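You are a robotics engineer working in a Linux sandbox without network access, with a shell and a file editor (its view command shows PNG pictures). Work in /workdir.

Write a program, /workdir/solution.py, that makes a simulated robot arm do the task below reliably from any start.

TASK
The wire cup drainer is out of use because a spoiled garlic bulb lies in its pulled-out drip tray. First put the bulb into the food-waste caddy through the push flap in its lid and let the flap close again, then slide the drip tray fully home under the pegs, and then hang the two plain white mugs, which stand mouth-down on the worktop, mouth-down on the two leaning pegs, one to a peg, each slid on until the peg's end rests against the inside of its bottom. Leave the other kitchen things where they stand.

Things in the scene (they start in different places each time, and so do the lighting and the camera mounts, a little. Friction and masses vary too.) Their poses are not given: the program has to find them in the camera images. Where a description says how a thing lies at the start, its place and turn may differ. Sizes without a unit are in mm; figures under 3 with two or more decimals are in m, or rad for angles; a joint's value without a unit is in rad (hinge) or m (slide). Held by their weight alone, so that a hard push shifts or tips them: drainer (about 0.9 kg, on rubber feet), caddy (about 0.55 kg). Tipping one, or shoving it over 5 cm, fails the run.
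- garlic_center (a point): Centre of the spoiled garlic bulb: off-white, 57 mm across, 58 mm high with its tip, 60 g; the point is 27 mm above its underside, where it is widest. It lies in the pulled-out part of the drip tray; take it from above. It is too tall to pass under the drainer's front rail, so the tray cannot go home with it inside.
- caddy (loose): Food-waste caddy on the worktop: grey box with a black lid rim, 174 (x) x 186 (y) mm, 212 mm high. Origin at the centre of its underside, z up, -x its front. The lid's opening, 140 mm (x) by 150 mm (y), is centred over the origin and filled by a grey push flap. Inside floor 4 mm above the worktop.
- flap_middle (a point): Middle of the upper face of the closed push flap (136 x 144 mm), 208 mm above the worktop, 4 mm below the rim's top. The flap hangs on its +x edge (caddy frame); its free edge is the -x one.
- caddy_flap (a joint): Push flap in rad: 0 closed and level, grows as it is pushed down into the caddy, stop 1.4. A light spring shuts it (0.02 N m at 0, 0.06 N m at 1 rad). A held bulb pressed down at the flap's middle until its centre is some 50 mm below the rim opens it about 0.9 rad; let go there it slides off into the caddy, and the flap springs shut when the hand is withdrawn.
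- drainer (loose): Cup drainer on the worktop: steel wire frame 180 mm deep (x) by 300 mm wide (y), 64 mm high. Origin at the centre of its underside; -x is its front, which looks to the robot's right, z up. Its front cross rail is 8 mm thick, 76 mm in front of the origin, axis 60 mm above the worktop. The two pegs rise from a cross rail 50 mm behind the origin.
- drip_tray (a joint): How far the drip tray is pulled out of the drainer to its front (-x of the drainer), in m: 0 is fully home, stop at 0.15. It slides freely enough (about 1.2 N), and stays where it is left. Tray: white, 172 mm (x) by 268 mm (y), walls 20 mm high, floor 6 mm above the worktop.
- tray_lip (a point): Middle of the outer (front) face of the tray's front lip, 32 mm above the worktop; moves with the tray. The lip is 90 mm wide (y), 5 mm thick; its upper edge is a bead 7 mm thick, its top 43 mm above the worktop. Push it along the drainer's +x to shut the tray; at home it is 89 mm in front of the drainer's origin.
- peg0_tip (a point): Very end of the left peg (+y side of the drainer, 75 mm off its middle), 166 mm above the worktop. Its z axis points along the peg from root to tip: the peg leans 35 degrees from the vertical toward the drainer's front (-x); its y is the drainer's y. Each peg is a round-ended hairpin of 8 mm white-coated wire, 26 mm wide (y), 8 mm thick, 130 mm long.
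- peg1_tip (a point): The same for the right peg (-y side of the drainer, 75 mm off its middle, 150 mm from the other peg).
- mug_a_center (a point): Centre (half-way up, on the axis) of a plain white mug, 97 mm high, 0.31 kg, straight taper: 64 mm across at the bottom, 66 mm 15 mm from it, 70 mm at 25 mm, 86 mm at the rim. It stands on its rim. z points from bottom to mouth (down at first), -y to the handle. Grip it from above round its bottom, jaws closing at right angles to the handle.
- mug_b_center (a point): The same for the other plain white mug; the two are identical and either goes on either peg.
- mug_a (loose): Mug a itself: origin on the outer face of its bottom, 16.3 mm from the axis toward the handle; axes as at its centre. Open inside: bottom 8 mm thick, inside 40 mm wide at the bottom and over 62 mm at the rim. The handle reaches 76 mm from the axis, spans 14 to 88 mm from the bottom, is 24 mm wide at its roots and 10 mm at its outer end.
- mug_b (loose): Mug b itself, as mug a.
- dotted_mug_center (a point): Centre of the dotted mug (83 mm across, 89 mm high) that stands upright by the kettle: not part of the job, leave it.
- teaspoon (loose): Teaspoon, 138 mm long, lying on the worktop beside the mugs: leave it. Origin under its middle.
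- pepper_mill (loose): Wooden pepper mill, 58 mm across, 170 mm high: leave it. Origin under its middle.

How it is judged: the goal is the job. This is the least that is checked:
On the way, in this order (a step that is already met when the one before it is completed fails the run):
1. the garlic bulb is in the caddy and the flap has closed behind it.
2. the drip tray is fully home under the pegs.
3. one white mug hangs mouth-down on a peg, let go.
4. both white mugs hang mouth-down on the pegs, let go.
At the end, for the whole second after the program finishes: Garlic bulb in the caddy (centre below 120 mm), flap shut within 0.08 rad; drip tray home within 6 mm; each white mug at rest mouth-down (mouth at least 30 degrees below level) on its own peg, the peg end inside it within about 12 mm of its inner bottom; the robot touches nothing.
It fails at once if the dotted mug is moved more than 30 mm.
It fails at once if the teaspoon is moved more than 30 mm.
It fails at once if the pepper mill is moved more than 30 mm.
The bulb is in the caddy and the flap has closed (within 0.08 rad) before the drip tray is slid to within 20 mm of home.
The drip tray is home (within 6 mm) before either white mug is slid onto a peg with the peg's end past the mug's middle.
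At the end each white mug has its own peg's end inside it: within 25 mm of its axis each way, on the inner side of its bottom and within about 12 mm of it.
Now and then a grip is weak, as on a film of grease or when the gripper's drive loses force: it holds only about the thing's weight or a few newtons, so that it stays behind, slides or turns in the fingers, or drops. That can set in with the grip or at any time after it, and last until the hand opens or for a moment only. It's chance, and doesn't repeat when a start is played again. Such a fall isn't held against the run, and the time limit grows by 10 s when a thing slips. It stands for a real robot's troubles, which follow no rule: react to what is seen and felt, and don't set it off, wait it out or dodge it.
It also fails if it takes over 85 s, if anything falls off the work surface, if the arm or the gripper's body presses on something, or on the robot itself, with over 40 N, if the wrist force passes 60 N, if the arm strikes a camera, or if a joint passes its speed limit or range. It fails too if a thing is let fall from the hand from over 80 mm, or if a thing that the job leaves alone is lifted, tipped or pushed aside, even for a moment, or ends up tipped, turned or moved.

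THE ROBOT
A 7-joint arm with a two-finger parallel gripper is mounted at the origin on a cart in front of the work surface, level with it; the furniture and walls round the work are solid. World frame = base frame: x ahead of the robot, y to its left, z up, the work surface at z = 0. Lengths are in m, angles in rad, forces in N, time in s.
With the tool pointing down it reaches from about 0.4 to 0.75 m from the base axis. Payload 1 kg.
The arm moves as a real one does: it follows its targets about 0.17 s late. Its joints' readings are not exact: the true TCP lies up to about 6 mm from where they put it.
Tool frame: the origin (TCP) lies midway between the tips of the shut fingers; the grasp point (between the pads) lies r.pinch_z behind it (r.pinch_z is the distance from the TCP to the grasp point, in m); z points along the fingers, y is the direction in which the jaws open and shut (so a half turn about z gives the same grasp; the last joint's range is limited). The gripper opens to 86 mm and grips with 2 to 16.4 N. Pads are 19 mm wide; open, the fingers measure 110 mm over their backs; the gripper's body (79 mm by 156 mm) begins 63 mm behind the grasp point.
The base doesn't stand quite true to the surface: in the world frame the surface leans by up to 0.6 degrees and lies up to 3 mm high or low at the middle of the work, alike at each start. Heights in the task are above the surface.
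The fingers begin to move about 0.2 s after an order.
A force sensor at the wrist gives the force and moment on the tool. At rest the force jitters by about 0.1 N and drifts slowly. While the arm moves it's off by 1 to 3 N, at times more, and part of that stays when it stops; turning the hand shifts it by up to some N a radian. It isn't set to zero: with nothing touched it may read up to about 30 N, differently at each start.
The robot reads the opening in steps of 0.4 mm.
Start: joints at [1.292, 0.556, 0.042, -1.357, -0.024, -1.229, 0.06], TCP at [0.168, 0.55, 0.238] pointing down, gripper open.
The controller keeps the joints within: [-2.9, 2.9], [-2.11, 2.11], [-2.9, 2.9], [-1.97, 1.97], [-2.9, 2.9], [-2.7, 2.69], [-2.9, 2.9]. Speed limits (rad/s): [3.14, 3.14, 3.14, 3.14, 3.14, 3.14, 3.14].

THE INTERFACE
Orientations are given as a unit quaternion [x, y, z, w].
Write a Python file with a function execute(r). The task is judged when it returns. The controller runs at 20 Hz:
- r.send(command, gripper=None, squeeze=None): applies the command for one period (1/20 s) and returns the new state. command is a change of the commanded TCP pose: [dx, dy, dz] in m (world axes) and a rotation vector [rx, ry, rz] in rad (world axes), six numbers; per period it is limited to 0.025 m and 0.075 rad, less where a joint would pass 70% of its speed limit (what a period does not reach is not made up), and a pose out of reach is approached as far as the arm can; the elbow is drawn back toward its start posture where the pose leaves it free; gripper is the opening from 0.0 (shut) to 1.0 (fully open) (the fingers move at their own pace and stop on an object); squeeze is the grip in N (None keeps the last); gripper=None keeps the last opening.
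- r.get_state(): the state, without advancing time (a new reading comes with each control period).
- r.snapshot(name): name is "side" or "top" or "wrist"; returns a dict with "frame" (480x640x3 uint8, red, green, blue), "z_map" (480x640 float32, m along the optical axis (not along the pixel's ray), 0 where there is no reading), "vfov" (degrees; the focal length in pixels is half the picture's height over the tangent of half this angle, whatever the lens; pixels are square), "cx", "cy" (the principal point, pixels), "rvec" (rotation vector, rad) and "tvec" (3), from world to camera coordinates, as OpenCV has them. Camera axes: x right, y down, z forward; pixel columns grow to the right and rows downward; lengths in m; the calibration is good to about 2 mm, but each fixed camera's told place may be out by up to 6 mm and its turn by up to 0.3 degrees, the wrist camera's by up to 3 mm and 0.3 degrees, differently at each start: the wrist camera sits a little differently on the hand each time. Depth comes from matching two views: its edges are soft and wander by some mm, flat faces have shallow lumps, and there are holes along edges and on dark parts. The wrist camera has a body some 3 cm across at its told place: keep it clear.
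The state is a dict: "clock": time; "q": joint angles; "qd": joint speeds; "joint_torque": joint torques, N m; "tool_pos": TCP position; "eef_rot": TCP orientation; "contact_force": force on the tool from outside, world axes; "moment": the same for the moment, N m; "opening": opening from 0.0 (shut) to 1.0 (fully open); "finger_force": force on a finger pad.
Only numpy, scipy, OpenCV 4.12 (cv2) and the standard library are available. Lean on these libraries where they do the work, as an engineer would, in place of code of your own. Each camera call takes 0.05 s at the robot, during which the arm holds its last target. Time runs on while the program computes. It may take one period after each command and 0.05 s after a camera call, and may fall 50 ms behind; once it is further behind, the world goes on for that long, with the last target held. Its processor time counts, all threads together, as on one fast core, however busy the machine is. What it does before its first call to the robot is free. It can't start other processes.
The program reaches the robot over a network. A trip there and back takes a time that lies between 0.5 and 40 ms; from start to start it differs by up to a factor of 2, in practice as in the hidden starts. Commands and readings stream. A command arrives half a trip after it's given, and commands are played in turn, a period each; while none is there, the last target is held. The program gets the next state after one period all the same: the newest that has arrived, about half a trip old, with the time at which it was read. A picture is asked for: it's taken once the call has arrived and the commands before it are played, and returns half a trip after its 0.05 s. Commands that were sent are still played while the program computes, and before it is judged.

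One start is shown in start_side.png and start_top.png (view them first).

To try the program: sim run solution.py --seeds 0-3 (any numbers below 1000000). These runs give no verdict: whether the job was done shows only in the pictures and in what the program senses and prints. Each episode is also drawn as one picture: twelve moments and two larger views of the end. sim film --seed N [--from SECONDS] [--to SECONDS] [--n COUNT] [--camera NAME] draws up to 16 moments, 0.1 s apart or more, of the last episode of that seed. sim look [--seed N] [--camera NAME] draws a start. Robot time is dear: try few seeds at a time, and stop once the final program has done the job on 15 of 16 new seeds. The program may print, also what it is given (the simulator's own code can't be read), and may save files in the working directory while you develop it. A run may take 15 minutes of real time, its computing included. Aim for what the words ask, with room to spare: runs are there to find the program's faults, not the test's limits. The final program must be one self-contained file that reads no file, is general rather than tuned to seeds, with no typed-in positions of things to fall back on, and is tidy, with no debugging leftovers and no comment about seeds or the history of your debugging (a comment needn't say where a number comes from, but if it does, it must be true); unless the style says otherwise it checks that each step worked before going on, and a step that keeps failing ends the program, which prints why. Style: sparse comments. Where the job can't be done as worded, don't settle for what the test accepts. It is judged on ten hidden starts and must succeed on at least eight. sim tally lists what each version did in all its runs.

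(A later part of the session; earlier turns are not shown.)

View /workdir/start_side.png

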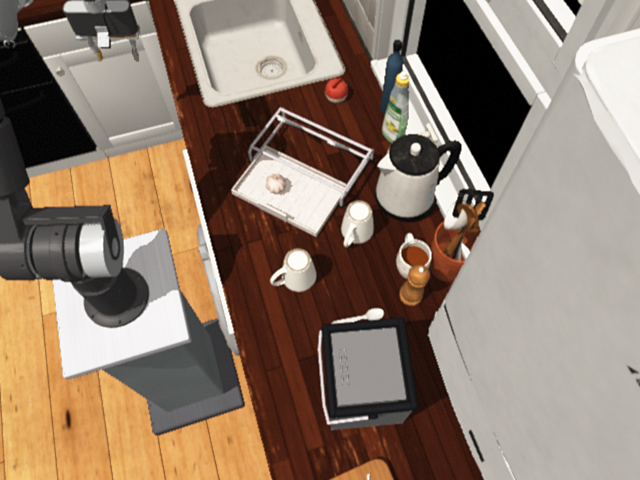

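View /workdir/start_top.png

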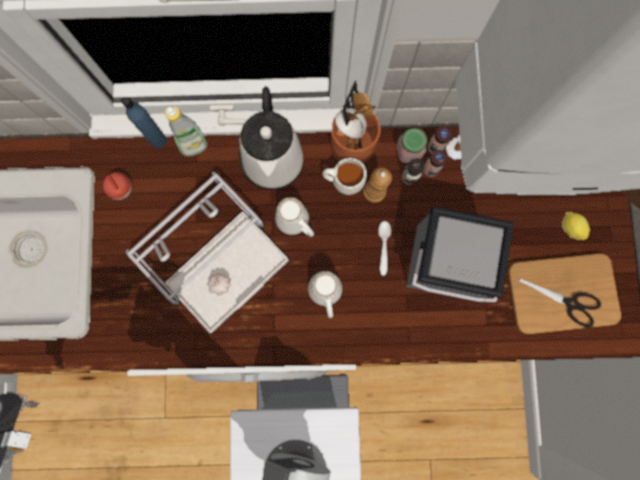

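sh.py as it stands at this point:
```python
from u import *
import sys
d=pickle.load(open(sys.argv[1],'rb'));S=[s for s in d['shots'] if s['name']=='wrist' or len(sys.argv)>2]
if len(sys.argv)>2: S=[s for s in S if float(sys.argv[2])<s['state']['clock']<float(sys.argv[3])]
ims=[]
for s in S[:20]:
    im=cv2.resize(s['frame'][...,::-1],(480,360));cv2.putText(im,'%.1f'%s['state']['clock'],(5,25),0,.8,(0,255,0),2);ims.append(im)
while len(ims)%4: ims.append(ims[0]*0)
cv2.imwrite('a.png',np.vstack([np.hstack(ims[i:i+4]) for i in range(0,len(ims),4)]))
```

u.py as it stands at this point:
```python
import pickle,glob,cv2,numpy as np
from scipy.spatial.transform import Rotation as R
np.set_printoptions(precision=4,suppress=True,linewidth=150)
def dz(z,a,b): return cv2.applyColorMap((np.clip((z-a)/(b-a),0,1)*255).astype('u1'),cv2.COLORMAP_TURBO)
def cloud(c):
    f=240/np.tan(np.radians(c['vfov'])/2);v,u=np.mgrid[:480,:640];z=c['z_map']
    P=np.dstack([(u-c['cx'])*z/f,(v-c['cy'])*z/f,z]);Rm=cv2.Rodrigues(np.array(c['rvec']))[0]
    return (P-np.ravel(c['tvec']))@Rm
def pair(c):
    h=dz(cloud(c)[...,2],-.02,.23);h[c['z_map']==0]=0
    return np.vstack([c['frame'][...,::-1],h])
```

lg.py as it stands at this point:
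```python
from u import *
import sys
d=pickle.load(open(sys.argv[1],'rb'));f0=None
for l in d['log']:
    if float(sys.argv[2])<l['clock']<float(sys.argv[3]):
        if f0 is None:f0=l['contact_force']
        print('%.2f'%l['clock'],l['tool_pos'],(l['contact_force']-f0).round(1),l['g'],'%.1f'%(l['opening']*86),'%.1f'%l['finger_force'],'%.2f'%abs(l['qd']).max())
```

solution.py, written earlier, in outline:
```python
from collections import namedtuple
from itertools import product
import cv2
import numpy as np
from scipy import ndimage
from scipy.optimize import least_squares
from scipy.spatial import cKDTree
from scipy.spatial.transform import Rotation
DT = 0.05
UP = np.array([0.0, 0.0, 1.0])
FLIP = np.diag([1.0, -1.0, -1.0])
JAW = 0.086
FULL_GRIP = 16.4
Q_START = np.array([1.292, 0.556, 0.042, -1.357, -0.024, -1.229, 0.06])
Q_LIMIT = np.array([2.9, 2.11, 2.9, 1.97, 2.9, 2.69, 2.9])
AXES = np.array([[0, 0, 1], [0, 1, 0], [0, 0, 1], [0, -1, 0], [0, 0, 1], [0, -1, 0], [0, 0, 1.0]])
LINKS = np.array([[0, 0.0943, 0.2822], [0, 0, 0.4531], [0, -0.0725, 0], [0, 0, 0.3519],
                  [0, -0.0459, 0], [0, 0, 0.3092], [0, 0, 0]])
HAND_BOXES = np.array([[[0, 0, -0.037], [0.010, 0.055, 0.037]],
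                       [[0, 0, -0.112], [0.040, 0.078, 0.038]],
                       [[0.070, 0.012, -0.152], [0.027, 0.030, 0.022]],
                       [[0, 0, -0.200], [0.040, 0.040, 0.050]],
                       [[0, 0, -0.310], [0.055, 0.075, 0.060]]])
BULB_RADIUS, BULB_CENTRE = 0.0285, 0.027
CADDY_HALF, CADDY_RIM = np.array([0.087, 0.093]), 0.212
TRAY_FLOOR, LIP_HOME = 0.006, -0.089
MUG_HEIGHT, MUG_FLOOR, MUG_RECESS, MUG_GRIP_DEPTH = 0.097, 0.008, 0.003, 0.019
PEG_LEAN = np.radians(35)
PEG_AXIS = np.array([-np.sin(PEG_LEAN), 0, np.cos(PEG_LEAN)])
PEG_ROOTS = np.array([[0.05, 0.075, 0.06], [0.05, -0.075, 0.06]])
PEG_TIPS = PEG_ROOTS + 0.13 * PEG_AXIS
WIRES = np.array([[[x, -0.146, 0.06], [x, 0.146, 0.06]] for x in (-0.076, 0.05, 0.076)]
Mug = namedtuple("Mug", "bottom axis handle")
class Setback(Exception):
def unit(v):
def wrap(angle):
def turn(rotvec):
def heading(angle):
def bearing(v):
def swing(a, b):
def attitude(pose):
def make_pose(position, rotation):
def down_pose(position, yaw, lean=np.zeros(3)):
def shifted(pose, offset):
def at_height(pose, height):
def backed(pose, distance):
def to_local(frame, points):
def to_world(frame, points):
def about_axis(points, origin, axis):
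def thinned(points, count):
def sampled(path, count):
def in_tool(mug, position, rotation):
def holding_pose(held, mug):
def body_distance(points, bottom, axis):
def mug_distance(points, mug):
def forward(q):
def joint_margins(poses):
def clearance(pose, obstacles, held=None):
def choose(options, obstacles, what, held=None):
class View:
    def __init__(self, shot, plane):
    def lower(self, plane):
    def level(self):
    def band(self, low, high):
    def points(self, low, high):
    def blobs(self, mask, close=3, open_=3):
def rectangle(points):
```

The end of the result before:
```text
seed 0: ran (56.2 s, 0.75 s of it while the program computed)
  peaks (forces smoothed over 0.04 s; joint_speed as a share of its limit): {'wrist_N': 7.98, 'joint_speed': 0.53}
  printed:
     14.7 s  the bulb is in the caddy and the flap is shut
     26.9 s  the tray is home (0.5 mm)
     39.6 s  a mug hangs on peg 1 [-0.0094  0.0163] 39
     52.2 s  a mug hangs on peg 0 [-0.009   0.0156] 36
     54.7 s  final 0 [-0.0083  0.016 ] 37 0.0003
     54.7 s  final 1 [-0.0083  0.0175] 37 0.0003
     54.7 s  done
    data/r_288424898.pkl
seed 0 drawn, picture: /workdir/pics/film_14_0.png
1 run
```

```bash
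cd /workdir; cat > rec.txt <<'E'

_execute=execute
def execute(r):
    import pickle,traceback,time
    key=int(abs(r.get_state()['contact_force'][0])*1e4)
    faults=dict(FAULTS[key%len(FAULTS)]) if FAULTS else {}
    print('faults',faults)
    z=dict(t0=None,f=None)
    class P:
        pinch_z=r.pinch_z
        def get_state(s): return r.get_state()
        def send(s,c,g=None,q=None):
            st=r.get_state();t=st['clock'];w=st['opening']*86
            if g>0: z['t0']=None;z['f']=None
            elif z['t0'] is None and st['finger_force']>8 and w>40:
                z['t0']=t;z['f']=faults.pop('bulb' if w<62 else 'mug',None)
            if z['f'] and t>z['t0']+z['f'][1]:
                if len(z['f'])==2: print('inject at',t,st['tool_pos'].round(3));z['f']+=(1,)
                if z['f'][0]=='weak': q=2
                elif t<z['t0']+z['f'][1]+.15: g=1.0
            st=r.send(c,g,q);log.append(dict(st,cmd=c,g=g));return st
        def snapshot(s,n):
            d=r.snapshot(n);shots.append(dict(d,name=n,state=r.get_state()));return d
    log=[];shots=[]
    try: _execute(P())
    except Exception: traceback.print_exc(file=__import__('sys').stdout)
    finally:
        name='data/r_%d.pkl'%(time.time_ns()//1000%10**10);print(name)
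        pickle.dump(dict(log=log,shots=shots),open(name,'wb'))
E
cat > go.sh <<'E'
(cat solution.py; echo "FAULTS=${2:-[]}"; cat rec.txt) > dev_$1.py; sim run dev_$1.py --seeds $1; rm dev_$1.py
E
sh go.sh 6 "[dict(bulb=('open',1.3),mug=('weak',1.8))]"; sh go.sh 7 "[dict(bulb=('open',2.6),mug=('open',3.3))]"; sh go.sh 8 "[dict(mug=('open',3.9))]"
```

```text
seed 6: ran (76.22 s, 1.24 s of it while the program computed)
  peaks (forces smoothed over 0.04 s; joint_speed as a share of its limit): {'wrist_N': 11.95, 'joint_speed': 0.5}
  printed:
    faults {'bulb': ('open', 1.3), 'mug': ('weak', 1.8)}
    inject at 8.1417 [0.425 0.023 0.201]
      8.7 s  setback: the bulb did not come along
     20.8 s  the bulb is in the caddy and the flap is shut
     29.9 s  the tray is home (1.8 mm)
    inject at 37.75 [ 0.416 -0.131  0.126]
     41.5 s  setback: the mug slipped or was knocked on the way
     57.3 s  a mug hangs on peg 1 [-0.0094  0.0065] 18
     71.8 s  a mug hangs on peg 0 [-0.0092  0.0169] 36
     74.6 s  final 0 [-0.0086  0.016 ] 37 0.0008
     74.6 s  final 1 [-0.0087  0.0167] 40 0.0008
     74.6 s  done
    data/r_452623847.pkl
seed 6 drawn, picture: /workdir/pics/film_15_6.png
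1 run
seed 7: ran (80.14 s, 1.25 s of it while the program computed)
  peaks (forces smoothed over 0.04 s; joint_speed as a share of its limit): {'wrist_N': 28.71, 'joint_speed': 0.63}
  printed:
    faults {'bulb': ('open', 2.6), 'mug': ('open', 3.3)}
    inject at 9.8417 [ 0.506 -0.422  0.267]
     13.9 s  the bulb is in the caddy and the flap is shut
     23.1 s  the tray is home (1.1 mm)
    inject at 31.325 [0.643 0.172 0.263]
     34.8 s  setback: the mug is not seated on the peg
     43.0 s  standing a fallen mug up
     62.4 s  a mug hangs on peg 1 [-0.0088  0.0158] 38
     76.0 s  a mug hangs on peg 0 [-0.008   0.0157] 37
     78.5 s  final 0 [-0.0075  0.0156] 37 0.0017
     78.5 s  final 1 [-0.0081  0.0164] 38 0.0017
     78.5 s  done
    data/r_623824254.pkl
seed 7 drawn, picture: /workdir/pics/film_16_7.png
1 run
seed 8: ran (23.52 s, 0.42 s of it while the program computed)
  peaks (forces smoothed over 0.04 s; joint_speed as a share of its limit): {'wrist_N': 2.06, 'joint_speed': 0.38}
  printed:
    faults {'mug': ('open', 3.9)}
     14.3 s  setback: no free and reachable way to get a view
     19.0 s  setback: no free and reachable way to get a view
     20.3 s  setback: no free and reachable way to get a view
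     21.9 s  setback: no free and reachable way to get a view
    Stopped: bin_bulb keeps failing: no free and reachable way to get a view
    data/r_699310783.pkl
seed 8 drawn, picture: /workdir/pics/film_17_8.png
1 run
```

```bash
cd /workdir; python3 sh.py data/r_623824254.pkl 30 52; cp a.png b.png; python3 sh.py data/r_699310783.pkl 0 30; python3 - <<'E'
from u import *
d=pickle.load(open('data/r_623824254.pkl','rb'));f0=d['log'][0]['contact_force']
for l in d['log']:
    if np.linalg.norm(l['contact_force']-f0)>9: print(l['clock'],l['tool_pos'],l['contact_force']-f0,l['opening']*86)
import solution as S
d=pickle.load(open('data/r_699310783.pkl','rb'))
first={}
for s in d['shots']:
    n=s['name']
    if n=='wrist':continue
    if n not in first: first[n]=S.View(s,None);continue
    before=first[n];now=S.View(s,before.plane)
    risen = (now.height - before.height > 0.018) | ~before.valid
    for blob in now.blobs(now.band(0.028, 0.18) & now.pale & risen & (now.xyz[..., 0] > 0.25), 3, 9): print(s['state']['clock'],n,np.median(now.xyz[blob],axis=0),len(blob[0]),np.mean(blob,1))
E
python3 lg.py data/r_452623847.pkl 37.6 41.6 | awk 'NR%2'
```

View /workdir/b.png

View /workdir/a.png

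```text
32.7583 [0.6538 0.2065 0.1793] [-4.7685 -4.8367 12.1818] 0.3609305588028992
32.8083 [0.6543 0.2065 0.179 ] [-8.5956 -8.1994 22.0503] 0.3609305588028992
32.8583 [0.6545 0.2066 0.1787] [-9.9576 -8.8845 25.2349] 0.3609305588028992
32.9083 [0.6546 0.2065 0.1787] [-10.0493  -8.7863  25.3497] 0.3609305588028992
32.9583 [0.6546 0.2065 0.1787] [-8.8305 -7.6176 24.2963] 0.3609305588028992
33.0083 [0.6545 0.2064 0.1788] [-7.0691 -6.9684 22.7783] 0.3609305588028992
33.0583 [0.6543 0.2064 0.1788] [-5.7945 -6.2134 19.9663] 0.3609305588028992
33.1083 [0.6539 0.2065 0.1789] [-5.3808 -5.2765 18.8112] 1.804652794014496
33.1583 [0.6512 0.2069 0.1787] [-9.322  -5.8749 21.22  ] 7.940472293663783
33.2083 [0.6486 0.2071 0.1788] [-12.7186  -6.3131  22.2973] 15.880944587327566
33.2583 [0.6508 0.2065 0.1787] [-6.2213 -4.3842 12.1663] 24.543277998597144
48.8 [0.5176 0.0768 0.068 ] [-2.4176  1.8684  9.0681] 70.74238952536824
14.4333 top [0.8906 0.7392 0.0522] 42 [126.       2.0714]
14.4333 top [ 0.7504 -0.0261  0.1217] 94 [163.117  298.1064]
19.1667 top [0.8903 0.7323 0.0622] 38 [124.5      1.6842]
20.475 top [0.8902 0.7338 0.0609] 37 [124.5405   1.7027]
20.475 top [ 0.422  -0.322   0.1171] 73 [293.9726 425.    ]
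22.025 top [0.892  0.7346 0.063 ] 33 [124.       1.6364]
37.65 [ 0.4061 -0.1588  0.1256] [0. 0. 0.] 0.0 65.3 16.0 0.48
37.75 [ 0.4161 -0.1314  0.1261] [ 1.5 -1.2 -1.5] 0.0 65.3 16.0 0.50
37.85 [ 0.4262 -0.1036  0.1265] [ 1.7 -1.1 -0.8] 0.0 65.7 1.7 0.50
37.95 [ 0.4356 -0.0783  0.1264] [-0.1  1.8 -0.4] 0.0 63.5 1.8 0.32
38.05 [ 0.4393 -0.0688  0.1274] [-0.4 -1.2  2.2] 0.0 39.3 0.0 0.17
38.15 [ 0.444  -0.0558  0.126 ] [-0.5 -1.   1.8] 0.0 7.6 0.0 0.30
38.25 [ 0.4515 -0.0387  0.1225] [1.2 1.1 2.7] 0.0 1.1 0.0 0.24
38.35 [ 0.4523 -0.0305  0.1143] [-0.6 -1.   1.6] 0.0 0.4 0.0 0.14
38.45 [ 0.453  -0.0261  0.109 ] [-0.  -0.6  2. ] 0.0 0.4 0.0 0.07
38.55 [ 0.4534 -0.0251  0.1072] [-0.2 -0.   1.8] 0.0 0.4 0.0 0.08
38.65 [ 0.4529 -0.0273  0.1071] [ 0.4 -0.8  2.2] 0.0 0.4 0.0 0.07
38.75 [ 0.4519 -0.0272  0.1065] [ 0.5 -0.8  2. ] 0.0 0.4 0.0 0.05
38.85 [ 0.451  -0.0274  0.1062] [ 0.2 -0.5  2. ] 0.0 0.4 0.0 0.06
38.95 [ 0.4519 -0.0272  0.1064] [ 0.5 -0.5  1.8] 0.0 0.4 0.0 0.05
39.05 [ 0.4525 -0.0269  0.1065] [-0.1 -0.4  2. ] 0.0 0.4 0.0 0.05
39.15 [ 0.4528 -0.0268  0.1066] [-0.  -0.5  2.1] 0.0 0.4 0.0 0.05
39.25 [ 0.4532 -0.0267  0.1065] [ 0.  -0.4  2.3] 0.0 0.4 0.0 0.05
39.35 [ 0.4534 -0.0267  0.1047] [ 0.4 -0.7  2.1] 0.0 0.4 0.0 0.07
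39.45 [ 0.4538 -0.0268  0.1018] [-0.6  0.2  6.5] 0.0 0.4 2.4 0.07
39.55 [ 0.4546 -0.0276  0.1011] [-1.   1.3 14.5] 1.0 0.4 6.4 0.03
39.65 [ 0.4546 -0.0274  0.1014] [-1.3  0.3 10.8] 1.0 0.4 4.4 0.04
39.75 [ 0.4541 -0.0274  0.1016] [-2.   0.2  8.8] 1.0 2.5 3.6 0.06
39.85 [ 0.4518 -0.0285  0.1019] [-3.  -1.1  8.2] 1.0 17.3 3.1 0.05
39.95 [ 0.4523 -0.0288  0.1023] [-1.5 -1.3  5.7] 1.0 35.4 2.0 0.03
40.05 [ 0.4525 -0.0283  0.1024] [-1.4 -1.2  5.5] 1.0 53.4 1.8 0.03
40.15 [ 0.4524 -0.0284  0.1025] [-2.  -1.3  6.7] 1.0 71.8 2.3 0.03
40.25 [ 0.4531 -0.0283  0.1025] [-1.3 -1.3  6.4] 1.0 84.1 2.2 0.03
40.35 [ 0.4527 -0.0283  0.1025] [-2.1 -1.3  6.8] 1.0 85.9 2.5 0.03
40.45 [ 0.4527 -0.0283  0.1026] [-2.1 -1.   6.8] 1.0 85.9 2.5 0.03
40.55 [ 0.4527 -0.0283  0.1026] [-1.9 -1.1  6.8] 1.0 85.9 2.5 0.03
40.65 [ 0.453  -0.0279  0.1027] [-1.1 -1.8  4.4] 1.0 85.9 1.4 0.05
40.75 [ 0.4542 -0.0248  0.1034] [ 0.1 -0.8  0.8] 1.0 85.9 0.0 0.19
40.85 [ 0.4536 -0.0218  0.1114] [ 0.2 -0.2  1.3] 1.0 85.9 0.0 0.33
40.95 [ 0.4562 -0.0178  0.125 ] [ 1.1 -1.3  2.1] 1.0 85.9 0.0 0.36
41.05 [ 0.4574 -0.0134  0.1385] [ 1.  -0.1  1.3] 1.0 85.9 0.0 0.38
41.15 [ 0.4589 -0.0087  0.1509] [ 0.1 -1.5  1.8] 1.0 85.9 0.0 0.30
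41.25 [ 0.4598 -0.0042  0.1593] [ 0.5 -0.9  1.9] 1.0 85.9 0.0 0.18
41.35 [ 0.4599 -0.0019  0.1635] [ 0.4 -0.4  1.9] 1.0 85.9 0.0 0.08
41.45 [ 0.4597 -0.001   0.1649] [ 0.1 -0.9  2. ] 1.0 85.9 0.0 0.03
41.55 [ 0.4597 -0.0002  0.1655] [ 0.2 -0.8  1.8] 1.0 85.9 0.0 0.02
```

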